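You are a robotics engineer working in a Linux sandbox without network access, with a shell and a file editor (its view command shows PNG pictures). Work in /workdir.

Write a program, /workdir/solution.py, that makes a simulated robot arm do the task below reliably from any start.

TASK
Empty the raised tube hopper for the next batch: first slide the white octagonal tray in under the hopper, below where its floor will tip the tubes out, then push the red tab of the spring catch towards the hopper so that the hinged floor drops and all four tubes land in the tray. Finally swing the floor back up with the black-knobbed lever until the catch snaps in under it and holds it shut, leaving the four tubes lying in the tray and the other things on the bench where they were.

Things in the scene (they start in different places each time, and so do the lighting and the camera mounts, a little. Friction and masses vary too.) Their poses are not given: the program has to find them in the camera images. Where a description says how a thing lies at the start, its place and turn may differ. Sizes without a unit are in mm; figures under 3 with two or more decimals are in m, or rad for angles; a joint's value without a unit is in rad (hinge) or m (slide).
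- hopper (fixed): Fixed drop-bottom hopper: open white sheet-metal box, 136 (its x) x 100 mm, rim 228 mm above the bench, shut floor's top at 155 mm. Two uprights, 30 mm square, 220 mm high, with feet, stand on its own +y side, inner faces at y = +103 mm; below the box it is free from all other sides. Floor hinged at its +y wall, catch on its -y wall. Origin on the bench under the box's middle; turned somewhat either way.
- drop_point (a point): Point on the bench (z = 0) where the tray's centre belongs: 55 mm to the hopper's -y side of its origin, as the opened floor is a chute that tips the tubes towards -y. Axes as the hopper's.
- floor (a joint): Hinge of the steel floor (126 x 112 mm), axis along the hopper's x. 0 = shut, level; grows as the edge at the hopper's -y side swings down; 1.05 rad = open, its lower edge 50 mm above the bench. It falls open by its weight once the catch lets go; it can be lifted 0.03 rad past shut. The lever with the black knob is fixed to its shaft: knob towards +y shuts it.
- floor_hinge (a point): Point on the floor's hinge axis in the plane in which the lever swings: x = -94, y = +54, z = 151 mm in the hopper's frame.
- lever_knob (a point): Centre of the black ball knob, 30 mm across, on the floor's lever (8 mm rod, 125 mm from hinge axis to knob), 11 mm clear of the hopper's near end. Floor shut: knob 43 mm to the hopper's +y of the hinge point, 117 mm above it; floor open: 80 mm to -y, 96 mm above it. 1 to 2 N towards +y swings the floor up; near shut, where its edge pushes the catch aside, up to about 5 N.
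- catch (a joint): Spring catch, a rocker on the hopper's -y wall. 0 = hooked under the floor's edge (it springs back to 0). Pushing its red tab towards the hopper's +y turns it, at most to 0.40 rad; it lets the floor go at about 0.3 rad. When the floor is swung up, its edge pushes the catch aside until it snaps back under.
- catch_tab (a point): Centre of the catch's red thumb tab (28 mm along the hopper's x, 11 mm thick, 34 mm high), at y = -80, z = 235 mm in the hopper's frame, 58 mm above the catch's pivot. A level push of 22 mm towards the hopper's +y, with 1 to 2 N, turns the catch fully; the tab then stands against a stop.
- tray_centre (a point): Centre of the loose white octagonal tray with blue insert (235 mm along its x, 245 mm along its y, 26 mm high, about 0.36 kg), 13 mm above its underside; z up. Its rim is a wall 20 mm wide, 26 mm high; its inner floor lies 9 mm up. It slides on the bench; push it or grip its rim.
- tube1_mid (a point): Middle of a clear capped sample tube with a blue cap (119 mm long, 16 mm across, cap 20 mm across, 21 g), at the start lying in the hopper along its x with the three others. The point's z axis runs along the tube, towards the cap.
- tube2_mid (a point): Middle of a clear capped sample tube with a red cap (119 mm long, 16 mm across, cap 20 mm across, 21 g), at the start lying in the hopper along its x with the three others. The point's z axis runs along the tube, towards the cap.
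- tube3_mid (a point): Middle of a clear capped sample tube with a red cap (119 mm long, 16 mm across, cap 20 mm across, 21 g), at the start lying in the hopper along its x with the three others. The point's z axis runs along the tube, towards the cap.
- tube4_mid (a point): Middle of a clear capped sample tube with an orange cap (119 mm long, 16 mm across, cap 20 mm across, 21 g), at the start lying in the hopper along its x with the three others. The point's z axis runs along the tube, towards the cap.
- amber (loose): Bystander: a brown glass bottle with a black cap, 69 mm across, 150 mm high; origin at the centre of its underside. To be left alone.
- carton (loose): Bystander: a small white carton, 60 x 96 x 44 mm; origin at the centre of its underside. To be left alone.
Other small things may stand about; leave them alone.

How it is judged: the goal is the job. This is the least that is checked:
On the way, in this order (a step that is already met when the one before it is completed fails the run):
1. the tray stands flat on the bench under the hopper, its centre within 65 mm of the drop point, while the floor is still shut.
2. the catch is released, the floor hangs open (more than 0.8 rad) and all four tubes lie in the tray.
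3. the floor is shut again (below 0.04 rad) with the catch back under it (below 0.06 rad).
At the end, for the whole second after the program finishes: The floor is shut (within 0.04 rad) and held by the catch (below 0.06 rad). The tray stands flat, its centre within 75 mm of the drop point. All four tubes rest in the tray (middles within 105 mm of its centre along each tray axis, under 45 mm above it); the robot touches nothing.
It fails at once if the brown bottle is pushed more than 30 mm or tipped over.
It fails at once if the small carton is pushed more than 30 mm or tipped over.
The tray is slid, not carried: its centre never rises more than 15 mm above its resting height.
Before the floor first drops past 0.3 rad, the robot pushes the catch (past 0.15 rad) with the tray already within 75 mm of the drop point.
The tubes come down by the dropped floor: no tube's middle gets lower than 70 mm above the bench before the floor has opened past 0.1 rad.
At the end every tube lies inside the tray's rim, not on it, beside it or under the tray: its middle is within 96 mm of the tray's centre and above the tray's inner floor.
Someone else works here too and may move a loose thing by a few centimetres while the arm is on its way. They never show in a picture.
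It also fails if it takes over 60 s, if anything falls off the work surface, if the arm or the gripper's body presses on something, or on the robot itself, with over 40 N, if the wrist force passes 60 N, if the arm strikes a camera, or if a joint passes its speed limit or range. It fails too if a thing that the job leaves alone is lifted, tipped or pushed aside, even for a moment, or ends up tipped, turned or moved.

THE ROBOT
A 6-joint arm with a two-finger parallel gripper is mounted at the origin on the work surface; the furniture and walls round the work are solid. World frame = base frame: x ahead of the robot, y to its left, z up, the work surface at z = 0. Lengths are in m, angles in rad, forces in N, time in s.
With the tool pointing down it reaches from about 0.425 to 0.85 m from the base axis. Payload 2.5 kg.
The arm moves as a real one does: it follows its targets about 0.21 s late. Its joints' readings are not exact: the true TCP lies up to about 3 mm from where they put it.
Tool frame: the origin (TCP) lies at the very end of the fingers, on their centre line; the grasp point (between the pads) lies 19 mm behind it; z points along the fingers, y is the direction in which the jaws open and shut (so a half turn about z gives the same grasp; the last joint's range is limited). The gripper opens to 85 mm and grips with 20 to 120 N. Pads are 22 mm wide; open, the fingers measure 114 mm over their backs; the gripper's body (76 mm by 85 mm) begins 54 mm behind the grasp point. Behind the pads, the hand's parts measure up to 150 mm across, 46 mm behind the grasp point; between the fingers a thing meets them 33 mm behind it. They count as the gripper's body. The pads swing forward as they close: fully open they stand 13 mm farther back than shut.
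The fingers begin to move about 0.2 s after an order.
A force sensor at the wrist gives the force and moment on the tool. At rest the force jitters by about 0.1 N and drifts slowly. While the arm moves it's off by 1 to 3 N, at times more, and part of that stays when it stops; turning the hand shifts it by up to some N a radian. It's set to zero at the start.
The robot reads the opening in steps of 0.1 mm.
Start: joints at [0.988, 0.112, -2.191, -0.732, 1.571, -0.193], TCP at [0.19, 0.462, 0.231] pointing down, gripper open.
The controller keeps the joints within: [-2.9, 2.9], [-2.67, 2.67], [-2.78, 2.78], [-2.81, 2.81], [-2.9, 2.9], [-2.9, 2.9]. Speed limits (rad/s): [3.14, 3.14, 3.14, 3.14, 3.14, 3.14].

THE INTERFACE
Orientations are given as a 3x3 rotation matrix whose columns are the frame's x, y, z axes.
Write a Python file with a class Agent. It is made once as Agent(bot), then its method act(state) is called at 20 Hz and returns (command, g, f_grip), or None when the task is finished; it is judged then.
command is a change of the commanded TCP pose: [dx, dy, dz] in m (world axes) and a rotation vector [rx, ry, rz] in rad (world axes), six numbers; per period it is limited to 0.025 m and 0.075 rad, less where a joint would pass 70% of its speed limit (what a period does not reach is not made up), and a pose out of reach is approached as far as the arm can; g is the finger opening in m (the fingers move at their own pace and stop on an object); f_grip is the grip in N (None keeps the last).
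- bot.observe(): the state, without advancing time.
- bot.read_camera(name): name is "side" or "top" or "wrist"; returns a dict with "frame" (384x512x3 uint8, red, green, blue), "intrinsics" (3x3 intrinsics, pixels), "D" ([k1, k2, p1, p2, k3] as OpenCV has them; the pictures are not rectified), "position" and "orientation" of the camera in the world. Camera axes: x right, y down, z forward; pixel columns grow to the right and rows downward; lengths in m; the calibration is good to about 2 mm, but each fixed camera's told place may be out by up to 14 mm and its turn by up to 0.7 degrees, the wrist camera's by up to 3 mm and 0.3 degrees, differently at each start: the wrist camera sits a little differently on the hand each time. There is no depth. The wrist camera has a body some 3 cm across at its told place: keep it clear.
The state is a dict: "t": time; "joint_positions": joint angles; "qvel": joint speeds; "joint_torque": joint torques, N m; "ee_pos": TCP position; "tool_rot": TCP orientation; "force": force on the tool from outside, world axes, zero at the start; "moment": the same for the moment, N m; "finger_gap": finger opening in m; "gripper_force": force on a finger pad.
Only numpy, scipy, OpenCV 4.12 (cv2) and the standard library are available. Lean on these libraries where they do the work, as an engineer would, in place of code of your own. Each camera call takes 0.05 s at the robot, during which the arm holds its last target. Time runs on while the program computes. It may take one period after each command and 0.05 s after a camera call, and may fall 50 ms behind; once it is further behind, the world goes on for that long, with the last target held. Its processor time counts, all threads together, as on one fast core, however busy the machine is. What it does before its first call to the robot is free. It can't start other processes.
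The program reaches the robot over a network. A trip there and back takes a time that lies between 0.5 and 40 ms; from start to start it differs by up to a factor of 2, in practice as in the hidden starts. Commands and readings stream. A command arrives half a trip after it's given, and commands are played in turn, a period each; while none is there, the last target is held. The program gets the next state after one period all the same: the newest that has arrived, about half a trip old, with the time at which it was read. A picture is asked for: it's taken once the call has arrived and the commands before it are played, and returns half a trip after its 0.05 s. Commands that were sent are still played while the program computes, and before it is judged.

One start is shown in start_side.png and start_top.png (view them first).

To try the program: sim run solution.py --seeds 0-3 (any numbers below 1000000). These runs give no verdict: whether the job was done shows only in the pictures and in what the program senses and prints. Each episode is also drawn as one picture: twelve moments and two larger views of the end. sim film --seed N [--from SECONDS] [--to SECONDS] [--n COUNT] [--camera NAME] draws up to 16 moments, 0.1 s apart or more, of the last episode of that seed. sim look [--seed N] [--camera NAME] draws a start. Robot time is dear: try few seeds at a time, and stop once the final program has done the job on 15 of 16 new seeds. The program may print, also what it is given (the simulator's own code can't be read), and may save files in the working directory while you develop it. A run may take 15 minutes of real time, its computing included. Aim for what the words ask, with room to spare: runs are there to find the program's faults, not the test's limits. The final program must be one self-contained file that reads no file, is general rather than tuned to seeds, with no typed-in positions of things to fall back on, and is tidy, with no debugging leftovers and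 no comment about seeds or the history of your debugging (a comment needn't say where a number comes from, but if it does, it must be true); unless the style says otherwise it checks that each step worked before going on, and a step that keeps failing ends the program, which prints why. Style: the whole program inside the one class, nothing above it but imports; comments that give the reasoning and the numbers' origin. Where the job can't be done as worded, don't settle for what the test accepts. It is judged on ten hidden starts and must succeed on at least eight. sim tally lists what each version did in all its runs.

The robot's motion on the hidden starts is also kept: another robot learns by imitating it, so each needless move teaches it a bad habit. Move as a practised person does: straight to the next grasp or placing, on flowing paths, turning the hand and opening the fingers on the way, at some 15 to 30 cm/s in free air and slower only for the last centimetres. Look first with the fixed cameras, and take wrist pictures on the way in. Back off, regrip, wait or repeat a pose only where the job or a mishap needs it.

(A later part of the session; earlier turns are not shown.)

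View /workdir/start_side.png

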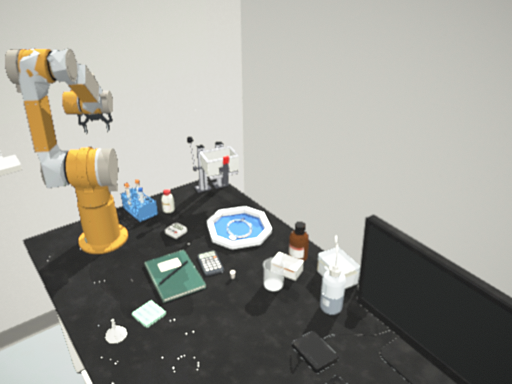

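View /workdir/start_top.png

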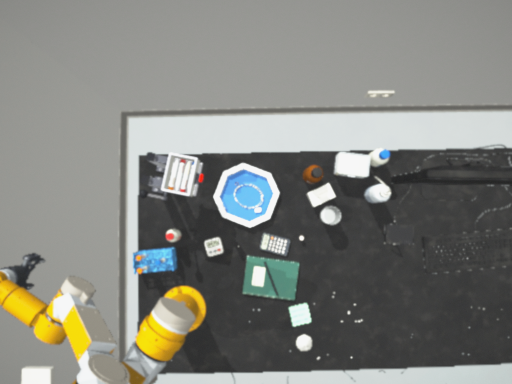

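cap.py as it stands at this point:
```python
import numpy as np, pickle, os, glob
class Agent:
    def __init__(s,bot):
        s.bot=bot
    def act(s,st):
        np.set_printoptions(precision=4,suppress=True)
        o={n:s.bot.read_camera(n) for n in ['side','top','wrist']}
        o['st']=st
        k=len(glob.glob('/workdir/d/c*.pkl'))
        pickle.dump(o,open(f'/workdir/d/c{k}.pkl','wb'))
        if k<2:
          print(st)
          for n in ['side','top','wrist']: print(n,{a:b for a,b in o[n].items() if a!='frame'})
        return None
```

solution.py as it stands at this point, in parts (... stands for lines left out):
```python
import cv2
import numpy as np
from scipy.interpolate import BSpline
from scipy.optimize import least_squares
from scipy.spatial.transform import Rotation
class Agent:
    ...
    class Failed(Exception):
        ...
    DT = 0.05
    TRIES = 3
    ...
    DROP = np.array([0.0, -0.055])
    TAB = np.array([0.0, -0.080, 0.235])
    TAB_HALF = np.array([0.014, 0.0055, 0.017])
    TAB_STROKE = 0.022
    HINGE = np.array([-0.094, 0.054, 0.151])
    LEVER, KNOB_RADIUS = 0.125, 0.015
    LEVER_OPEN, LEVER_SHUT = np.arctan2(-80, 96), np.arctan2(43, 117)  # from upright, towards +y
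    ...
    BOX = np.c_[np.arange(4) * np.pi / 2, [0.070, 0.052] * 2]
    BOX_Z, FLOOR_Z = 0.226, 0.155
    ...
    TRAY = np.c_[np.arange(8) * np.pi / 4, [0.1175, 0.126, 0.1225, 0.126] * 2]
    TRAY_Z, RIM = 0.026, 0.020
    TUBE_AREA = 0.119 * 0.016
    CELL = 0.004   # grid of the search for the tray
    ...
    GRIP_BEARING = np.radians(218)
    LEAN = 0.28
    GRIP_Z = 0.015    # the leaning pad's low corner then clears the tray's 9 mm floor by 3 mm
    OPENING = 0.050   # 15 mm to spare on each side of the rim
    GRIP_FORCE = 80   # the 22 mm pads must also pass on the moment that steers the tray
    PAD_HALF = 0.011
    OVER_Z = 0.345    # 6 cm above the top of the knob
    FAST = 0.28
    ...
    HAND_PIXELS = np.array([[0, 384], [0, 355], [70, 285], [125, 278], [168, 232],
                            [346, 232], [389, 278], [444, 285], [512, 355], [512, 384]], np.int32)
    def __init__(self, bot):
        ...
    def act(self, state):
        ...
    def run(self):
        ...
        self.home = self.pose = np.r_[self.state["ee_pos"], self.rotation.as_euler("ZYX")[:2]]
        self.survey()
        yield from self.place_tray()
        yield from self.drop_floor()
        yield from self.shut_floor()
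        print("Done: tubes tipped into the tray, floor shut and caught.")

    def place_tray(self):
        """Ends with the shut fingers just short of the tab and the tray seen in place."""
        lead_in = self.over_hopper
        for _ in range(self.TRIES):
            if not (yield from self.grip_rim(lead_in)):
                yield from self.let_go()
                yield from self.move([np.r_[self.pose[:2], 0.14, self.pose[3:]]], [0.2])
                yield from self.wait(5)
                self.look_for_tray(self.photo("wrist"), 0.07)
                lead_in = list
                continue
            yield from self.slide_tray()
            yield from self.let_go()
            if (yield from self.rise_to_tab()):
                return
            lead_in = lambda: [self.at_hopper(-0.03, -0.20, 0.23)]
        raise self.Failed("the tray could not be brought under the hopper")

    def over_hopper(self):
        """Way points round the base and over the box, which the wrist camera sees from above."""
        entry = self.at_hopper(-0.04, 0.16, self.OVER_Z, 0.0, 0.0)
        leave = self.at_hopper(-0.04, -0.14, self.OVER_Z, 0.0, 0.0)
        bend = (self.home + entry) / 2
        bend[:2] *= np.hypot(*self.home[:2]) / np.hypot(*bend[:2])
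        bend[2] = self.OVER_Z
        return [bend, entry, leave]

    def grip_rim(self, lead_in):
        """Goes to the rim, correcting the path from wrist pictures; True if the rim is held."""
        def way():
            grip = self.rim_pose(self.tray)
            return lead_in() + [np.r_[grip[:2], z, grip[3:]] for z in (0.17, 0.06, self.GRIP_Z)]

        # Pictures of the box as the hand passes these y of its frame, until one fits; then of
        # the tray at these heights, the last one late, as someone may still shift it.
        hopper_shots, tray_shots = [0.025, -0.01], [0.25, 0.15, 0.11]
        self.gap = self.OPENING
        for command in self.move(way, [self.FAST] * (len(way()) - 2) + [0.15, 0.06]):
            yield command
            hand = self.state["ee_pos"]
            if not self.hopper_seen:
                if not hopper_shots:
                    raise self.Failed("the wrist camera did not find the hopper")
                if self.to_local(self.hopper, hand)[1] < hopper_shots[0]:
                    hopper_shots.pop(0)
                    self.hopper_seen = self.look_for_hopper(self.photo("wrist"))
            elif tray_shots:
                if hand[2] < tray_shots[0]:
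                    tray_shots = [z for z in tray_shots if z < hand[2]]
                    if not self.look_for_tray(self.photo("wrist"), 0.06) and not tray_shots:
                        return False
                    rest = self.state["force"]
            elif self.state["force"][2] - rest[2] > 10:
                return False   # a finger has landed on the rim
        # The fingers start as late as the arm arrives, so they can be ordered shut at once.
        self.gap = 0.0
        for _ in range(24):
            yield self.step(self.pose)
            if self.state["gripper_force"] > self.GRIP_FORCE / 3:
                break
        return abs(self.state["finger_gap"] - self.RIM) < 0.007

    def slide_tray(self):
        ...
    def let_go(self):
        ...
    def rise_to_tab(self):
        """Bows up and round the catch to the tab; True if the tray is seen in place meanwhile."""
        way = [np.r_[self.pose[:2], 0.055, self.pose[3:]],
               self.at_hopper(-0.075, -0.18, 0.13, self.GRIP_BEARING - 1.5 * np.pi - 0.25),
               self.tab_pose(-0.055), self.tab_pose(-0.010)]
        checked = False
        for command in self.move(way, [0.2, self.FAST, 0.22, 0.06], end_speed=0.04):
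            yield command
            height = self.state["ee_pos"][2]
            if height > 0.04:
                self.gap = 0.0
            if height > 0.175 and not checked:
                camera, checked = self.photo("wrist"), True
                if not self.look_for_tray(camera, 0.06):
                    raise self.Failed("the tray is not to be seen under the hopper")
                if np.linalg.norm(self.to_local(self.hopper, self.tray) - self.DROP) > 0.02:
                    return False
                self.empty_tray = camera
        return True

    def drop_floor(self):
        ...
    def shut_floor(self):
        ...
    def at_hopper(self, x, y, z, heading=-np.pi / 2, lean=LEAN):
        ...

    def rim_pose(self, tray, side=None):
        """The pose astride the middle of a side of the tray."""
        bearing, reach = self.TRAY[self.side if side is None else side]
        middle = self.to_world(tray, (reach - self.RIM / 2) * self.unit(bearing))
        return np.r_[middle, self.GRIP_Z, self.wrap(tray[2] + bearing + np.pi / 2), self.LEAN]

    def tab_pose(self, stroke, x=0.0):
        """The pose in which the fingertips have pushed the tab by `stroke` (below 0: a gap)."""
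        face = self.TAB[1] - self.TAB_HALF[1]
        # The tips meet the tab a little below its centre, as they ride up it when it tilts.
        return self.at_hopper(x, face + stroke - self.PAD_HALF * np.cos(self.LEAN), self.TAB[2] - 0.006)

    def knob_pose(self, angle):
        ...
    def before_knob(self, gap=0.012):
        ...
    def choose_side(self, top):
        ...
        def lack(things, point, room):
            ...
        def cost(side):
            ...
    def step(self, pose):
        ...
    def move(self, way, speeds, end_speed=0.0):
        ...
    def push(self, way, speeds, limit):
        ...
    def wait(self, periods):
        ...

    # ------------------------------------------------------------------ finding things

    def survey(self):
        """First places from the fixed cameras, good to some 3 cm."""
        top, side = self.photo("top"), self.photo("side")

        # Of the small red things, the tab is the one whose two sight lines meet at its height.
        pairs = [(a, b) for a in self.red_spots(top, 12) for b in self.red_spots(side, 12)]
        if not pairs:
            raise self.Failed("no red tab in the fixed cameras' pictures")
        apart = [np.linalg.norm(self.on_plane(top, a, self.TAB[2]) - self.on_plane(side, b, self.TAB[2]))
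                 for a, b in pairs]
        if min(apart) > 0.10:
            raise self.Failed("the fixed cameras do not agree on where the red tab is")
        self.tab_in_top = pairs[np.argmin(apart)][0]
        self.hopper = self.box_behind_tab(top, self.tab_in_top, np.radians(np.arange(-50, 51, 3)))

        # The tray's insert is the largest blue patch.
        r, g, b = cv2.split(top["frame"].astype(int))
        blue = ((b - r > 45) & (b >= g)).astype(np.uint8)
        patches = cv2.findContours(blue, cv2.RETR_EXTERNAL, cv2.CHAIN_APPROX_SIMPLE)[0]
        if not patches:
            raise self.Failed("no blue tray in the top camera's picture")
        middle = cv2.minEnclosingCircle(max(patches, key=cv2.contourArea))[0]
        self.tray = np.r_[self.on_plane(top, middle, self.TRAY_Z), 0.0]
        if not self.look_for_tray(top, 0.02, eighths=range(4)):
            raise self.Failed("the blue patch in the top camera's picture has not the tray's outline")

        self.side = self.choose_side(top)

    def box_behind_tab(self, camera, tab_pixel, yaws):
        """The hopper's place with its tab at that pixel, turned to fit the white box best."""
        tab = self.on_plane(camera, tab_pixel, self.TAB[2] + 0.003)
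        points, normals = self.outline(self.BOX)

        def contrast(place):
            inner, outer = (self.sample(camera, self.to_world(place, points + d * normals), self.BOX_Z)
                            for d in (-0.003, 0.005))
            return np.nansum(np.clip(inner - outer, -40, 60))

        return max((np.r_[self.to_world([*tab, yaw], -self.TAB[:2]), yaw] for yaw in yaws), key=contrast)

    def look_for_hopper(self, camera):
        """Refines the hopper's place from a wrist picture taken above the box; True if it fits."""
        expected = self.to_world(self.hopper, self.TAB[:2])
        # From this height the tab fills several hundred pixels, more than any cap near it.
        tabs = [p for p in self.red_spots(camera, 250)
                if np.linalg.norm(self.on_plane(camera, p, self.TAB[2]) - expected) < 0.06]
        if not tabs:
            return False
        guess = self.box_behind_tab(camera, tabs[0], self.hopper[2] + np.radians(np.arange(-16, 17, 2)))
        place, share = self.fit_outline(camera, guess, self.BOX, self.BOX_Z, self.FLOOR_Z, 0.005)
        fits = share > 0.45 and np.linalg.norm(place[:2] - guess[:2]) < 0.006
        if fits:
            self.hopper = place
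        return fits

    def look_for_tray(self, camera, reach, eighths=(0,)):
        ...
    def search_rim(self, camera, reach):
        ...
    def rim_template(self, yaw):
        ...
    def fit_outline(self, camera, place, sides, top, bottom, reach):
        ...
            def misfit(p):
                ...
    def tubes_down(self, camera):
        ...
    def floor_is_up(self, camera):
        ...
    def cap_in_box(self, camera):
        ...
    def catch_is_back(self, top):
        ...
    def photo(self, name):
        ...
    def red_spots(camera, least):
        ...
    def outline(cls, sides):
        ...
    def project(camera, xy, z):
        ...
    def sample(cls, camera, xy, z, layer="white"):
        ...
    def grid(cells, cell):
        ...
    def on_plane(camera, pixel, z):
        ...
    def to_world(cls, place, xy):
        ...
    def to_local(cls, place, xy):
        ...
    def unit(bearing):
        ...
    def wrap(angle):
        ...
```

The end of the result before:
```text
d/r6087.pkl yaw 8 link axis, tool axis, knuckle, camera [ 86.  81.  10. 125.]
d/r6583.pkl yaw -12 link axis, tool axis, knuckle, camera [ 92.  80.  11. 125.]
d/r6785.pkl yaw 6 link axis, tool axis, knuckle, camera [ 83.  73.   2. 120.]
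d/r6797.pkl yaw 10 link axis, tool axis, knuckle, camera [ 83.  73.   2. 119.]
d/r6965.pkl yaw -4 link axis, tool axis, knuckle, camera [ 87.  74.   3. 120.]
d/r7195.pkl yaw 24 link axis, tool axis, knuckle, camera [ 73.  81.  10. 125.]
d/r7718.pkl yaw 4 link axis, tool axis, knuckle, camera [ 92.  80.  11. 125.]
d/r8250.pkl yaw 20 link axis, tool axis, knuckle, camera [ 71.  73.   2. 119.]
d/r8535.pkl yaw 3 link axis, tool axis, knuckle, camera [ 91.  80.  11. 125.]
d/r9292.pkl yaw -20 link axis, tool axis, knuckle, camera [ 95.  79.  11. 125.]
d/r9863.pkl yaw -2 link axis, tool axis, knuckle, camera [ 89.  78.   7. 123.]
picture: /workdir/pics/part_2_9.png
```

```bash
cd /workdir; cat > cl3.py <<'E'
import numpy as np
from solution import Agent
from scipy.spatial.transform import Rotation as Ro
def boxd(P,lo,hi): return np.linalg.norm(np.maximum(np.maximum(lo-P,P-hi),0),axis=-1).min()
B=[([-.07,-.052,.15],[.07,.052,.229]),([-.063,-.063,.143],[.063,.05,.155]),([-.02,-.086,.125],[.02,-.05,.252])]
for p1,z1,p2 in [(0,.055,(-.075,-.18,.13)),(.008,.04,(-.1,-.185,.11)),(.012,.04,(-.1,-.18,.10)),(.012,.04,(-.09,-.18,.10)),(.015,.04,(-.1,-.175,.11))]:
    a=Agent(None);a.hopper=np.zeros(3);a.side=0;a.pose=a.rim_pose(np.r_[a.DROP,a.GRIP_BEARING]);a.rotation=Ro.identity();s=a.pose.copy();u=a.unit(a.GRIP_BEARING)
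    way=[np.r_[s[:2]+p1*u,z1,s[3:]],a.at_hopper(*p2,a.GRIP_BEARING-1.5*np.pi-.25),a.tab_pose(-.055),a.tab_pose(-.01)]
    o=[];lat=0
    for c in a.move(way,[.2,.28,.22,.06]):
        R=a.rotation.as_matrix();kn=np.array([[x,y,z] for x in(-.018,0,.018) for y in np.linspace(-.07,.07,15) for z in(-.055,-.08,-.1)])@R.T+a.pose[:3]
        o.append(min(boxd(kn,np.array(l),np.array(h)) for l,h in B))
        if a.pose[2]<.032: lat=(a.pose[:2]-s[:2])@u
    print((np.array(o[::2])*1e3).round().astype(int),'lateral in rim %.1f'%(lat*1e3),len(o))
E
python3 cl3.py
```

```text
[ 9  3  4  7 11 23 38 49 57 61 63 65 63 60 54 48 43 40] lateral in rim 0.4 36
[ 9  6 10 18 27 40 51 58 63 65 66 65 64 60 56 50 45 41 39] lateral in rim 4.6 37
[ 9  6 12 21 30 41 50 56 60 63 63 63 62 59 55 50 45 41 39] lateral in rim 5.9 37
[ 9  6 12 20 28 40 50 57 61 63 63 64 61 58 53 47 43 40] lateral in rim 5.9 36
[ 9  7 13 21 28 38 46 52 56 59 60 61 61 59 55 50 45 41 39] lateral in rim 6.6 37
```

```bash
cd /workdir; python3 - <<'E'
exec(open('ed.py').read())
rep("    def place_tray","    def over_hopper",'''    def place_tray(self):
        """Ends with the shut fingers just short of the tab and the tray seen in place."""
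        for attempt in range(self.TRIES):
            if (yield from self.grip_rim(first=attempt == 0)):
                yield from self.slide_tray()
                yield from self.let_go()
                if (yield from self.rise_to_tab()):
                    return
            else:
                yield from self.let_go()
                way = [self.off_rim(self.pose, 0.012, max(0.04, self.pose[2])), self.off_rim(self.pose, 0.06, 0.17)]
                yield from self.move(way, [0.15, 0.2])
        raise self.Failed("the tray could not be brought under the hopper")

''')
sub("def grip_rim(self, lead_in):","def grip_rim(self, first):")
sub('''            return lead_in() + [np.r_[grip[:2], z, grip[3:]] for z in (0.17, 0.06, self.GRIP_Z)]
''','''            if first:
                return self.over_hopper() + [self.off_rim(grip, 0, 0.17), self.off_rim(grip, 0, 0.06), grip]
            # By now the tray may stand under the catch, so come in from the side.
            return [self.off_rim(grip, 0.06, 0.17), self.off_rim(grip, 0.008, 0.06), grip]
''')
sub('''        way = [np.r_[self.pose[:2], 0.055, self.pose[3:]],
               self.at_hopper(-0.075, -0.18, 0.13, self.GRIP_BEARING - 1.5 * np.pi - 0.25),
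''','''        # The knuckles start under the catch, so the hand draws outwards as soon as the rim allows.
        way = [self.off_rim(self.pose, 0.012, 0.04), self.at_hopper(-0.10, -0.18, 0.10, np.radians(-66)),
''')
sub("    def tab_pose(",'''    def off_rim(self, pose, out, z):
        """A rim pose, drawn `out` away from the tray's centre and raised to height z."""
        return np.r_[pose[:2] + out * self.unit(pose[3] - np.pi / 2), z, pose[3:]]

    def tab_pose(''')
rep("        # Of the small red things","        self.side = self.choose_side",'''        # The tab is a red spot whose sight lines from both cameras pass each other near its
        # height (loosely: the side camera looks at a low angle) and that has the box behind it.
        from_side = [self.on_plane(side, spot, self.TAB[2]) for spot in self.red_spots(side, 12)]
        tabs = [spot for spot in self.red_spots(top, 12)
                if any(np.linalg.norm(self.on_plane(top, spot, self.TAB[2]) - xy) < 0.16 for xy in from_side)]
        if not tabs:
            raise self.Failed("the fixed cameras do not show the red tab")
        boxes = [(*self.box_behind_tab(top, spot, np.radians(np.arange(-51, 52, 3))), spot) for spot in tabs]
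        self.hopper, _, self.tab_in_top = max(boxes, key=lambda box: box[1])

        # The tray is the largest blue patch that has its outline.
        r, g, b = cv2.split(top["frame"].astype(int))
        blue = ((b - r > 60) & (b >= g)).astype(np.uint8)
        patches = cv2.findContours(blue, cv2.RETR_EXTERNAL, cv2.CHAIN_APPROX_SIMPLE)[0]
        for patch in sorted(patches, key=cv2.contourArea, reverse=True)[:3]:
            self.tray = np.r_[self.on_plane(top, cv2.minEnclosingCircle(patch)[0], self.TRAY_Z), 0.0]
            if self.look_for_tray(top, 0.02, eighths=range(4)):
                break
        else:
            raise self.Failed("the top camera does not show the tray")
''')
sub('''"""The hopper's place with its tab at that pixel, turned to fit the white box best."""''','''"""The hopper's place with its tab at that pixel, turned to fit the box best, and how well."""''')
sub('''        return max((np.r_[self.to_world([*tab, yaw], -self.TAB[:2]), yaw] for yaw in yaws), key=contrast)
''','''        places = [np.r_[self.to_world([*tab, yaw], -self.TAB[:2]), yaw] for yaw in yaws]
        return max(((place, contrast(place)) for place in places), key=lambda box: box[1])
''')
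sub("guess = self.box_behind_tab(camera","guess, _ = self.box_behind_tab(camera")
sub("tab = self.on_plane(camera, tab_pixel, self.TAB[2] + 0.003)","tab = self.on_plane(camera, tab_pixel, self.TAB[2])")
save()
E
cat > dbg2.py <<'E'
import numpy as np,pickle,glob,time
from solution import Agent
np.set_printoptions(precision=4,suppress=True,linewidth=150)
class B:
    def read_camera(s,n):return s.o[n]
class A(Agent):
    def box_behind_tab(s,*a):
        r=super().box_behind_tab(*a);s.sc.append(int(r[1]));s.g=r[0];return r
a=A(B())
for k in range(14):
    a.bot.o=pickle.load(open(f'd/c{k}.pkl','rb'));a.sc=[];t=time.process_time();a.survey();t=time.process_time()-t
    S=a.photo('side');T=a.photo('top');print(k,a.tray,a.hopper,a.sc,'%.2f'%t,'apart %.3f'%min(np.linalg.norm(a.on_plane(S,p,.235)-a.on_plane(T,a.tab_in_top,.235)) for p in a.red_spots(S,12)))
for f in sorted(glob.glob('d/r*.pkl')):
    L,P,h=pickle.load(open(f,'rb'));a.bot.o={c['n']:c for c in P[:3]};a.sc=[];a.survey();r=a.look_for_hopper(a.photo('wrist'));print(f,r,(a.hopper-h)*1e3,(a.g-a.hopper)*1e3,a.sc)
E
python3 dbg2.py; cat solution.py
```

```text
0 [ 0.4477 -0.2014  1.9653] [0.5352 0.0321 0.0524] [4095, 1181] 0.38 apart 0.044
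1 [ 0.4672 -0.2781  2.0541] [ 0.5498 -0.0595 -0.0524] [4415] 0.30 apart 0.032
2 [ 0.4569 -0.2448  2.3175] [ 0.5872 -0.0295  0.4189] [4542] 0.30 apart 0.019
3 [ 0.5171 -0.2592 -0.1527] [ 0.5763 -0.0285  0.2618] [4213] 0.08 apart 0.031
4 [ 0.437  -0.2321  1.7528] [0.5654 0.0046 0.3142] [4668] 0.20 apart 0.027
5 [ 0.425  -0.2206  2.0916] [ 0.5588 -0.0236  0.2094] [4769] 0.24 apart 0.008
6 [ 0.4418 -0.2386 -0.2005] [0.5374 0.0135 0.    ] [4783] 0.07 apart 0.038
7 [ 0.5139 -0.2849  0.3513] [ 0.5171 -0.0507 -0.2618] [5716, 1268] 0.24 apart 0.021
8 [ 0.478  -0.2039  1.9369] [ 0.5684 -0.0122  0.4189] [3896, 519] 0.19 apart 0.036
9 [ 0.4605 -0.3029  0.4977] [0.5636 0.0042 0.1571] [4428] 0.20 apart 0.028
10 [ 0.4558 -0.2238  0.8584] [ 0.5517 -0.0107  0.3665] [3712] 0.20 apart 0.028
11 [ 0.4681 -0.3945  1.4113] [ 0.4995 -0.1234 -0.2094] [5448] 0.19 apart 0.038
12 [ 0.4732 -0.2192  0.568 ] [ 0.5243  0.0278 -0.0524] [5368] 0.28 apart 0.022
13 [ 0.4894 -0.2668 -0.0722] [ 0.4971  0.0179 -0.3665] [340, 5532] 0.06 apart 0.026
d/r6087.pkl True [-0.0026  0.0015 -0.0028] [-0.2546 -3.6774 16.4668] [4723, 833, 4507]
d/r6583.pkl True [ 0.8012 -2.1076 -1.4478] [-0.1402  0.0217  0.5914] [5452, 5760]
d/r6785.pkl True [ 0.001   0.0014 -0.0413] [ 0.1942 -2.9593  7.3748] [4413, 5207]
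d/r6797.pkl True [-0.4326 -0.1159 -1.513 ] [ 1.8216 -2.8864 -9.0227] [4425, 4013]
d/r6965.pkl True [-0.0001  0.0016 -0.0089] [-1.4602 -3.1779 17.3883] [5363, 5013]
d/r7195.pkl True [-0.1958 -0.0399 -2.7221] [ 0.0292 -4.5229 33.785 ] [3900, 521, 2778]
d/r7718.pkl True [ 0.0005 -0.0008 -0.0041] [ 0.8021 -1.84   -3.3601] [4507, 4592]
d/r8250.pkl True [-0.1209 -0.1768 -2.7975] [ 0.8058 -1.7768 12.1634] [3698, 4132]
d/r8535.pkl True [-0.0006  0.001   0.0021] [ 0.7343 -3.1466  1.2976] [5250, 601, 3963]
d/r9292.pkl True [-0.0015 -0.0006 -0.0622] [-2.8329 -2.488  14.9313] [343, 5509, 4078]
d/r9863.pkl True [ 0.6665 -0.2061 -2.0393] [ 0.2581 -2.7518 -9.42  ] [4415, 3701]
import cv2
import numpy as np
from scipy.interpolate import BSpline
from scipy.optimize import least_squares
from scipy.spatial.transform import Rotation


class Agent:
    """Slides the tray under the hopper, trips the catch and swings the floor shut again.

    A thing's place is (x, y, yaw) on the bench. A hand pose is (x, y, z, heading, lean): heading
    is the bearing of the tool's x axis (the wrist camera's side), lean tips the top of the hand
    that way. Each step is a generator that yields one command per period.
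    """

    class Failed(Exception):
        """A step that did not work and is not worth another try."""

    DT = 0.05
    TRIES = 3

    # Hopper, in its own frame, from the task's description.
    DROP = np.array([0.0, -0.055])
    TAB = np.array([0.0, -0.080, 0.235])
    TAB_HALF = np.array([0.014, 0.0055, 0.017])
    TAB_STROKE = 0.022
    HINGE = np.array([-0.094, 0.054, 0.151])
    LEVER, KNOB_RADIUS = 0.125, 0.015
    LEVER_OPEN, LEVER_SHUT = np.arctan2(-80, 96), np.arctan2(43, 117)  # from upright, towards +y
    # Outlines as (bearing of the outward normal, distance from the centre) of each side.
    # The bead round the 136 x 100 mm box measures 140 x 104 mm in the wrist pictures.
    BOX = np.c_[np.arange(4) * np.pi / 2, [0.070, 0.052] * 2]
    BOX_Z, FLOOR_Z = 0.226, 0.155
    # The tray is 235 x 245 mm; its cut corners measure 126 mm from the centre in the pictures.
    TRAY = np.c_[np.arange(8) * np.pi / 4, [0.1175, 0.126, 0.1225, 0.126] * 2]
    TRAY_Z, RIM = 0.026, 0.020
    TUBE_AREA = 0.119 * 0.016
    CELL = 0.004   # grid of the search for the tray

    # The wrist link runs from 23 cm above the fingertips towards the base, at about the height
    # of the hopper's rim while the tray is held. Ending the slide with the hand on the tray's
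    # -x, -y diagonal, and leaning outwards, keeps the link's axis 6 cm from the box.
    GRIP_BEARING = np.radians(218)
    LEAN = 0.28
    GRIP_Z = 0.015    # the leaning pad's low corner then clears the tray's 9 mm floor by 3 mm
    OPENING = 0.050   # 15 mm to spare on each side of the rim
    GRIP_FORCE = 80   # the 22 mm pads must also pass on the moment that steers the tray
    PAD_HALF = 0.011
    OVER_Z = 0.345    # 6 cm above the top of the knob
    FAST = 0.28
    # The part of the wrist picture that the hand may fill, shut or opened for the rim.
    HAND_PIXELS = np.array([[0, 384], [0, 355], [70, 285], [125, 278], [168, 232],
                            [346, 232], [389, 278], [444, 285], [512, 355], [512, 384]], np.int32)

    def __init__(self, bot):
        cv2.setNumThreads(1)   # all threads' time counts
        self.bot = bot
        self.job = self.run()
        self.gap, self.speed, self.hopper_seen = self.OPENING, 0.0, False
        self.rim_templates = [(yaw, self.rim_template(yaw)) for yaw in np.radians(np.arange(0, 45, 5))]

    def act(self, state):
        self.state = state
        try:
            return next(self.job, None)
        except self.Failed as reason:
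            print("Stopped:", reason)
            return None

    # ------------------------------------------------------------------ the job

    def run(self):
        self.rotation = Rotation.from_matrix(self.state["tool_rot"])
        self.home = self.pose = np.r_[self.state["ee_pos"], self.rotation.as_euler("ZYX")[:2]]
        self.survey()
        yield from self.place_tray()
        yield from self.drop_floor()
        yield from self.shut_floor()
        print("Done: tubes tipped into the tray, floor shut and caught.")

    def place_tray(self):
        """Ends with the shut fingers just short of the tab and the tray seen in place."""
        for attempt in range(self.TRIES):
            if (yield from self.grip_rim(first=attempt == 0)):
                yield from self.slide_tray()
                yield from self.let_go()
                if (yield from self.rise_to_tab()):
                    return
            else:
                yield from self.let_go()
                way = [self.off_rim(self.pose, 0.012, max(0.04, self.pose[2])), self.off_rim(self.pose, 0.06, 0.17)]
                yield from self.move(way, [0.15, 0.2])
        raise self.Failed("the tray could not be brought under the hopper")

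    def over_hopper(self):
        """Way points round the base and over the box, which the wrist camera sees from above."""
        entry = self.at_hopper(-0.04, 0.16, self.OVER_Z, 0.0, 0.0)
        leave = self.at_hopper(-0.04, -0.14, self.OVER_Z, 0.0, 0.0)
        bend = (self.home + entry) / 2
        bend[:2] *= np.hypot(*self.home[:2]) / np.hypot(*bend[:2])
        bend[2] = self.OVER_Z
        return [bend, entry, leave]

    def grip_rim(self, first):
        """Goes to the rim, correcting the path from wrist pictures; True if the rim is held."""
        def way():
            grip = self.rim_pose(self.tray)
            if first:
                return self.over_hopper() + [self.off_rim(grip, 0, 0.17), self.off_rim(grip, 0, 0.06), grip]
            # By now the tray may stand under the catch, so come in from the side.
            return [self.off_rim(grip, 0.06, 0.17), self.off_rim(grip, 0.008, 0.06), grip]

        # Pictures of the box as the hand passes these y of its frame, until one fits; then of
        # the tray at these heights, the last one late, as someone may still shift it.
        hopper_shots, tray_shots = [0.025, -0.01], [0.25, 0.15, 0.11]
        self.gap = self.OPENING
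        for command in self.move(way, [self.FAST] * (len(way()) - 2) + [0.15, 0.06]):
            yield command
            hand = self.state["ee_pos"]
            if not self.hopper_seen:
                if not hopper_shots:
                    raise self.Failed("the wrist camera did not find the hopper")
                if self.to_local(self.hopper, hand)[1] < hopper_shots[0]:
                    hopper_shots.pop(0)
                    self.hopper_seen = self.look_for_hopper(self.photo("wrist"))
            elif tray_shots:
                if hand[2] < tray_shots[0]:
                    tray_shots = [z for z in tray_shots if z < hand[2]]
                    if not self.look_for_tray(self.photo("wrist"), 0.06) and not tray_shots:
                        return False
                    rest = self.state["force"]
            elif self.state["force"][2] - rest[2] > 10:
                return False   # a finger has landed on the rim
        # The fingers start as late as the arm arrives, so they can be ordered shut at once.
        self.gap = 0.0
        for _ in range(24):
            yield self.step(self.pose)
            if self.state["gripper_force"] > self.GRIP_FORCE / 3:
                break
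        return abs(self.state["finger_gap"] - self.RIM) < 0.007

    def slide_tray(self):
        """Moves the tray's centre straight to the drop point, turning it on the way."""
        turn = self.wrap(self.hopper[2] + self.GRIP_BEARING - self.tray[2] - self.TRAY[self.side, 0])
        goal = np.r_[self.to_world(self.hopper, self.DROP), self.tray[2] + turn]
        # Closing pads swing forward and press the tray on the bench; a millimetre up eases that.
        way = [self.rim_pose(place) + [0, 0, 0.001, 0, 0] for place in np.linspace(self.tray, goal, 5)[1:]]
        rest = self.state["force"]
        for command in self.move(way, [0.17, 0.17, 0.17, 0.10]):
            yield command
            if np.linalg.norm(self.state["force"] - rest) > 30:
                raise self.Failed("the tray or the arm ran into something during the slide")
        self.tray = goal

    def let_go(self):
        self.gap = self.OPENING
        for _ in range(20):
            yield self.step(self.pose)
            if self.state["finger_gap"] > self.RIM + 0.006:
                return
        raise self.Failed("the fingers did not open")

    def rise_to_tab(self):
        """Bows up and round the catch to the tab; True if the tray is seen in place meanwhile."""
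        # The knuckles start under the catch, so the hand draws outwards as soon as the rim allows.
        way = [self.off_rim(self.pose, 0.012, 0.04), self.at_hopper(-0.10, -0.18, 0.10, np.radians(-66)),
               self.tab_pose(-0.055), self.tab_pose(-0.010)]
        checked = False
        for command in self.move(way, [0.2, self.FAST, 0.22, 0.06], end_speed=0.04):
            yield command
            height = self.state["ee_pos"][2]
            if height > 0.04:
                self.gap = 0.0
            if height > 0.175 and not checked:
                camera, checked = self.photo("wrist"), True
                if not self.look_for_tray(camera, 0.06):
                    raise self.Failed("the tray is not to be seen under the hopper")
                if np.linalg.norm(self.to_local(self.hopper, self.tray) - self.DROP) > 0.02:
                    return False
                self.empty_tray = camera
        return True

    def drop_floor(self):
        """Pushes the tab home and goes round to the knob, looking into the tray on the way."""
        for attempt in range(self.TRIES):
            # A little more than the stroke covers the error of the hopper's place.
            yield from self.push([self.tab_pose(self.TAB_STROKE + 0.004 * (attempt + 1))], [0.04], 6.0)
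            yield from self.wait(3)
            way = [self.tab_pose(-0.028), self.tab_pose(-0.028, self.HINGE[0]), self.before_knob()]
            dropped = None
            for command in self.move(way, [0.15, 0.2, 0.08], end_speed=0.07):
                yield command
                if dropped is None and self.to_local(self.hopper, self.state["ee_pos"])[0] < -0.035:
                    inside, outside = self.tubes_down(self.photo("wrist"))
                    if outside > 0.4:
                        raise self.Failed("a tube has landed beside the tray")
                    # Tubes taper and cross, and the open floor hides the far rim, so four
                    # show as only about two tubes' worth of white.
                    dropped = inside > 0.6
                    if not dropped:
                        break
            if dropped:
                return
            yield from self.move([self.tab_pose(-0.03), self.tab_pose(-0.010)], [0.12, 0.05], end_speed=0.04)
        raise self.Failed("no tubes came down when the tab was pushed")

    def shut_floor(self):
        """Pushes the knob along its arc, lets go and looks whether the floor stays up."""
        clear_z = self.HINGE[2] + self.LEVER + self.KNOB_RADIUS + 0.02   # above the knob's whole arc
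        for attempt in range(self.TRIES):
            if attempt:
                above = self.at_hopper(self.HINGE[0], -0.075, clear_z)
                yield from self.move([above, self.before_knob(0.03), self.before_knob()], [0.2, 0.12, 0.06])
            # The floor goes 0.03 rad past shut; as much again covers the error of the hopper's place.
            arc = np.linspace(self.LEVER_OPEN, self.LEVER_SHUT + 0.06 + 0.03 * attempt, 9)
            speeds = np.interp(arc, [self.LEVER_OPEN, -0.4, 0.0, self.LEVER_SHUT], [0.07, 0.13, 0.13, 0.03])
            yield from self.push([self.knob_pose(angle) for angle in arc], speeds, 10.0)
            yield from self.wait(3)
            back = self.knob_pose(self.LEVER_SHUT - 0.15)
            yield from self.move([back, np.r_[back[:2], clear_z, back[3:]]], [0.12, 0.2])
            yield from self.wait(5)
            camera = self.photo("wrist")
            if self.floor_is_up(camera) and self.catch_is_back(self.photo("top")):
                if self.cap_in_box(camera):
                    raise self.Failed("a tube has stayed in the hopper")
                return
        raise self.Failed("the catch does not hold the floor shut")

    # ------------------------------------------------------------------ hand poses

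    def at_hopper(self, x, y, z, heading=-np.pi / 2, lean=LEAN):
        """A pose in the hopper's frame; by default the fingers' edges face +y, ready to push."""
        return np.r_[self.to_world(self.hopper, [x, y]), z, self.hopper[2] + heading, lean]

    def rim_pose(self, tray, side=None):
        """The pose astride the middle of a side of the tray."""
        bearing, reach = self.TRAY[self.side if side is None else side]
        middle = self.to_world(tray, (reach - self.RIM / 2) * self.unit(bearing))
        return np.r_[middle, self.GRIP_Z, self.wrap(tray[2] + bearing + np.pi / 2), self.LEAN]

    def off_rim(self, pose, out, z):
        """A rim pose, drawn `out` away from the tray's centre and raised to height z."""
        return np.r_[pose[:2] + out * self.unit(pose[3] - np.pi / 2), z, pose[3:]]

    def tab_pose(self, stroke, x=0.0):
        """The pose in which the fingertips have pushed the tab by `stroke` (below 0: a gap)."""
        face = self.TAB[1] - self.TAB_HALF[1]
        # The tips meet the tab a little below its centre, as they ride up it when it tilts.
        return self.at_hopper(x, face + stroke - self.PAD_HALF * np.cos(self.LEAN), self.TAB[2] - 0.006)
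< truncated lines 275-338 >
...0] * degree, np.linspace(0, 1, len(points) - degree + 1), [1] * degree]
        blend = BSpline(knots, np.eye(len(points)), degree)
        u = np.linspace(0, 1, 200)
        # A radian of the hand's turn counts as 0.25 m of travel.
        legs = np.diff(blend(u) @ points, axis=0) * [1, 1, 1, 0.25, 0.25]
        lengths = np.linalg.norm(legs, axis=1) + 1e-9
        distance = np.r_[0, np.cumsum(lengths)]
        limit = blend(u) @ np.r_[speeds[0], speeds]
        limit[0], limit[-1] = self.speed, end_speed
        # Fastest profile under these limits that speeds up and slows down at 0.7 m/s^2.
        speed = np.sqrt(np.min(limit ** 2 + 2 * 0.7 * np.abs(distance[:, None] - distance), axis=1))
        times = np.r_[0, np.cumsum(2 * lengths / (speed[1:] + speed[:-1]))]
        ticks = np.linspace(0, times[-1], int(np.ceil(times[-1] / self.DT)) + 1)[1:]
        self.speed = 0.0
        steps = list(blend(np.interp(ticks, times, u)))
        while steps:
            change = wanted() - points
            largest = np.abs(change * [1, 1, 1, 0.25, 0.25]).max()
            points += change * min(0.35, 0.005 / (largest + 1e-9))
            yield self.step(steps[0] @ points)
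            # Near the bench, line up with a goal that has shifted before going lower.
            if largest < 0.005 or self.pose[2] > 0.05:
                steps.pop(0)
        self.speed = end_speed

    def push(self, way, speeds, limit):
        """Moves until the way ends or something pushes back along the hopper's y with `limit`."""
        back = np.r_[-self.unit(self.hopper[2] + np.pi / 2), 0]
        rest = self.state["force"]
        for command in self.move(way, speeds):
            yield command
            if (self.state["force"] - rest) @ back > limit:
                # The target has run ahead of the arm: call it back, or the force would go on rising.
                yield self.step(np.r_[self.state["ee_pos"], self.pose[3:]])
                return

    def wait(self, periods):
        """Lets the arm, some four periods behind its targets, catch up."""
        for _ in range(periods):
            yield self.step(self.pose)

    # ------------------------------------------------------------------ finding things

    def survey(self):
        """First places from the fixed cameras, good to some 3 cm."""
        top, side = self.photo("top"), self.photo("side")

        # The tab is a red spot whose sight lines from both cameras pass each other near its
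        # height (loosely: the side camera looks at a low angle) and that has the box behind it.
        from_side = [self.on_plane(side, spot, self.TAB[2]) for spot in self.red_spots(side, 12)]
        tabs = [spot for spot in self.red_spots(top, 12)
                if any(np.linalg.norm(self.on_plane(top, spot, self.TAB[2]) - xy) < 0.16 for xy in from_side)]
        if not tabs:
            raise self.Failed("the fixed cameras do not show the red tab")
        boxes = [(*self.box_behind_tab(top, spot, np.radians(np.arange(-51, 52, 3))), spot) for spot in tabs]
        self.hopper, _, self.tab_in_top = max(boxes, key=lambda box: box[1])

        # The tray is the largest blue patch that has its outline.
        r, g, b = cv2.split(top["frame"].astype(int))
        blue = ((b - r > 60) & (b >= g)).astype(np.uint8)
        patches = cv2.findContours(blue, cv2.RETR_EXTERNAL, cv2.CHAIN_APPROX_SIMPLE)[0]
        for patch in sorted(patches, key=cv2.contourArea, reverse=True)[:3]:
            self.tray = np.r_[self.on_plane(top, cv2.minEnclosingCircle(patch)[0], self.TRAY_Z), 0.0]
            if self.look_for_tray(top, 0.02, eighths=range(4)):
                break
        else:
            raise self.Failed("the top camera does not show the tray")
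        self.side = self.choose_side(top)

    def box_behind_tab(self, camera, tab_pixel, yaws):
        """The hopper's place with its tab at that pixel, turned to fit the box best, and how well."""
        tab = self.on_plane(camera, tab_pixel, self.TAB[2])
        points, normals = self.outline(self.BOX)

        def contrast(place):
            inner, outer = (self.sample(camera, self.to_world(place, points + d * normals), self.BOX_Z)
                            for d in (-0.003, 0.005))
            return np.nansum(np.clip(inner - outer, -40, 60))

        places = [np.r_[self.to_world([*tab, yaw], -self.TAB[:2]), yaw] for yaw in yaws]
        return max(((place, contrast(place)) for place in places), key=lambda box: box[1])

    def look_for_hopper(self, camera):
        """Refines the hopper's place from a wrist picture taken above the box; True if it fits."""
        expected = self.to_world(self.hopper, self.TAB[:2])
        # From this height the tab fills several hundred pixels, more than any cap near it.
        tabs = [p for p in self.red_spots(camera, 250)
                if np.linalg.norm(self.on_plane(camera, p, self.TAB[2]) - expected) < 0.06]
        if not tabs:
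            return False
        guess, _ = self.box_behind_tab(camera, tabs[0], self.hopper[2] + np.radians(np.arange(-16, 17, 2)))
        place, share = self.fit_outline(camera, guess, self.BOX, self.BOX_Z, self.FLOOR_Z, 0.005)
        fits = share > 0.45 and np.linalg.norm(place[:2] - guess[:2]) < 0.006
        if fits:
            self.hopper = place
        return fits

    def look_for_tray(self, camera, reach, eighths=(0,)):
        """Finds the tray within `reach` of its last place; True if it was found."""
        place, share = self.fit_outline(camera, self.tray, self.TRAY, self.TRAY_Z, 0.0, 0.012)
        if share < 0.85:
            # The search leaves the turn open by eighths; the fit tells these apart.
            guess = self.search_rim(camera, reach)
            fits = [self.fit_outline(camera, guess + [0, 0, k * np.pi / 4], self.TRAY, self.TRAY_Z, 0.0, 0.012)
                    for k in eighths]
            place, share = max(fits + [(place, share)], key=lambda fit: fit[1])
        if share > 0.5:
            self.tray = place
        return share > 0.5

    def search_rim(self, camera, reach):
        """The place where a regular octagon fits best, at the turn nearest to the tray's last."""
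        cells = len(self.rim_templates[0][1]) // 2 + round(reach / self.CELL)
        white = self.sample(camera, self.grid(cells, self.CELL) + self.tray[:2], self.TRAY_Z)
        # Clipping makes the rim in shadow count as much as the rim in full light.
        white = np.nan_to_num(np.clip(white, 50, 110) - 80)
        scores = np.array([cv2.matchTemplate(white, rim, cv2.TM_CCORR) for _, rim in self.rim_templates])
        turn, row, column = np.unravel_index(scores.argmax(), scores.shape)
        shift = self.CELL * (np.array([column, row]) - scores.shape[1] // 2)
        return self.tray + np.r_[shift, self.wrap(8 * (self.rim_templates[turn][0] - self.tray[2])) / 8]

    def rim_template(self, yaw):
        """Plan view of a regular octagon of the tray's size: 1 on the rim, -1 on either side."""
        beyond = (self.grid(37, self.CELL) @ self.unit(yaw + self.TRAY[:, 0])).max(2) - self.TRAY[:, 1].mean()
        off_middle = np.abs(beyond + self.RIM / 2)
        return np.select([off_middle < self.RIM / 2, off_middle < self.RIM], [1, -1], 0).astype(np.float32)

    def fit_outline(self, camera, place, sides, top, bottom, reach):
        """Fits a white upright prism's silhouette to the edges within `reach` of `place`.

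        Returns the new place and the share of the outline in view that lies on an edge.
        """
        points, normals = self.outline(sides)
        # Where the camera sees a wall from outside, the silhouette is that wall's lower edge.
        eye = self.to_local(place, camera["position"])
        heights = np.where(((eye - points) * normals).sum(1) > 0, bottom, top)
        pixel = (camera["position"][2] - top) / camera["intrinsics"][0, 0]
        for span in np.linspace(reach, 0.004, 3):
            offsets = np.linspace(-1, 1, 33) * max(span, 3 * pixel)
            across = self.to_world(place, points[:, None] + offsets[:, None] * normals[:, None])
            # By ratio, the step to the dark bench is greater than that of any shadow's edge.
            profile = np.log(self.sample(camera, across, heights[:, None]) + 50)
            fall = np.nan_to_num(profile[:, :-4] - profile[:, 4:])
            good = np.isfinite(profile).all(1) & (fall.max(1) > 0.05) & (profile[:, 0] > profile[:, -1])
            if good.sum() < 12:
                return place, 0.0
            weight = np.clip(fall - 0.6 * fall.max(1, keepdims=True), 0, None)[good, :, None]
            edges = (across[good, 2:-2] * weight).sum(1) / weight.sum(1)

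            def misfit(p):
                """In pixels. p[3] is how far glare swells the outline, which should be little."""
                off = ((self.to_local(p[:3], edges) - points[good]) * normals[good]).sum(1) / pixel
                return np.r_[off - p[3], p[3]]

            fit = least_squares(misfit, np.r_[place, 0], loss="cauchy", x_scale=[pixel, pixel, 10 * pixel, 1],
                                max_nfev=12)
            place = fit.x[:3]
        in_view = max(np.isfinite(profile).all(1).sum(), len(points) / 3)
        return place, np.exp(-(fit.fun[:-1] * pixel / 0.002) ** 2).sum() / in_view

    # ------------------------------------------------------------------ checks

    def tubes_down(self, camera):
        """How many tubes' worth of white is new in the tray, and on the bench round it."""
        cell = 0.003
        offsets = self.grid(75, cell)
        xy = self.to_world(self.hopper, offsets + self.DROP)
        before, after = (self.sample(picture, xy, 0.013) for picture in (self.empty_tray, camera))
        # The two pictures come from different places, so edges shift a little: keep off them.
        was_dark = cv2.erode((before < 55).astype(np.uint8), np.ones((3, 3))) > 0
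        new = was_dark & (after > 85)
        radius, y = np.linalg.norm(offsets, axis=2), offsets[..., 1]
        inside = (radius < 0.095) & (y < 0.065)
        outside = (radius > 0.145) & (radius < 0.22) & (y < 0.03)
        return [np.sum(new & region) * cell ** 2 / self.TUBE_AREA for region in (inside, outside)]

    def floor_is_up(self, camera):
        """Looks into the box: where the floor's free half belongs is steel, not the blue tray."""
        xy = self.to_world(self.hopper, self.grid(10, 0.002) * [2, 1] + [0.01, -0.02])
        return np.mean(self.sample(camera, xy, self.FLOOR_Z) > 45) > 0.9

    def cap_in_box(self, camera):
        """Steel and white sheet have no colour; a quarter of a cap's worth of it is a tube."""
        xy = self.to_world(self.hopper, self.grid(20, 0.002) * [1.4, 1])
        coloured = np.ptp(self.sample(camera, xy, self.FLOOR_Z + 0.01, "frame"), axis=2) > 60
        return coloured.sum() * 1.4 * 0.002 ** 2 > 60e-6

    def catch_is_back(self, top):
        """The tab stands within 5 mm (0.09 rad) of where the same camera saw it at the start."""
        start = self.on_plane(top, self.tab_in_top, self.TAB[2])
        shifts = [self.to_local([*start, self.hopper[2]], self.on_plane(top, spot, self.TAB[2]))
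                  for spot in self.red_spots(top, 12)]
        return any(abs(x) < 0.015 and -0.015 < y < 0.005 for x, y in shifts)

    # ------------------------------------------------------------------ pictures and geometry

    def photo(self, name):
        """A picture with a layer "white": high on white and grey, low on the bench and on colours."""
        camera = dict(self.bot.read_camera(name))
        r, _, b = cv2.split(camera["frame"].astype(np.float32))
        camera["white"] = np.maximum(np.minimum(r, b) - np.abs(r - b) / 2, 0)
        if name == "wrist":
            cv2.fillPoly(camera["white"], [self.HAND_PIXELS], np.nan)
        return camera

    @staticmethod
    def red_spots(camera, least):
        """Centres of the red patches of at least that many pixels, largest first."""
        r, g, b = cv2.split(camera["frame"].astype(np.int16))
        red = (r - g > 50) & (r > 1.6 * g) & (g - b < 0.2 * (r - g))
        _, _, stats, centres = cv2.connectedComponentsWithStats(red.astype(np.uint8))
        areas = stats[1:, cv2.CC_STAT_AREA]
        return [centres[1 + i] for i in np.argsort(-areas) if areas[i] >= least]

    @classmethod
    def outline(cls, sides):
        """Points along a convex outline, clear of its corners, and their outward normals."""
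        normals = cls.unit(sides[:, 0]).T
        corners = np.array([np.linalg.solve(normals[[i - 1, i]], sides[[i - 1, i], 1]) for i in range(len(sides))])
        count = 96 // len(sides)
        points = corners + np.linspace(0.1, 0.9, count)[:, None, None] * (np.roll(corners, -1, axis=0) - corners)
        return points.reshape(-1, 2), np.tile(normals, (count, 1))

    @staticmethod
    def project(camera, xy, z):
        """Pixels of world points. The lenses have radial distortion only."""
        points = np.concatenate([xy, np.broadcast_to(z, xy.shape[:-1])[..., None]], axis=-1)
        rays = (points - camera["position"]) @ camera["orientation"]
        flat = rays[..., :2] / np.maximum(rays[..., 2:], 1e-3)
        r2 = np.minimum((flat ** 2).sum(-1, keepdims=True), 2.0)
        k1, k2, _, _, k3 = camera["D"]
        lens = camera["intrinsics"]
        return (flat * (1 + r2 * (k1 + r2 * (k2 + r2 * k3))) * lens.diagonal()[:2] + lens[:2, 2]).astype(np.float32)

    @classmethod
    def sample(cls, camera, xy, z, layer="white"):
        """A picture's values at a 2-D or 1-D array of world points; NaN where they are not seen."""
        image = camera[layer].astype(np.float32, copy=False)
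        pixels = cls.project(camera, xy, z).reshape(len(xy), -1, 2)
        values = cv2.remap(image, pixels, None, cv2.INTER_LINEAR, borderValue=[np.nan] * 3)
        return values.reshape(xy.shape[:-1] + image.shape[2:])

    @staticmethod
    def grid(cells, cell):
        """A square of points about the origin: x along the columns, y along the rows."""
        ticks = cell * np.arange(-cells, cells + 1)
        return np.dstack(np.meshgrid(ticks, ticks))

    @staticmethod
    def on_plane(camera, pixel, z):
        """Where a pixel's sight line meets the level plane at height z."""
        flat = cv2.undistortPoints(np.array([[pixel]], float), camera["intrinsics"], camera["D"]).ravel()
        ray = camera["orientation"] @ np.r_[flat, 1]
        return camera["position"][:2] + ray[:2] * (z - camera["position"][2]) / ray[2]

    @classmethod
    def to_world(cls, place, xy):
        return np.asarray(xy) @ cls.unit(place[2] + np.array([0, np.pi / 2])).T + place[:2]

    @classmethod
    def to_local(cls, place, xy):
        return (xy[..., :2] - place[:2]) @ cls.unit(place[2] + np.array([0, np.pi / 2]))

    @staticmethod
    def unit(bearing):
        return np.array([np.cos(bearing), np.sin(bearing)])

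    @staticmethod
    def wrap(angle):
        return (angle + np.pi) % (2 * np.pi) - np.pi
```

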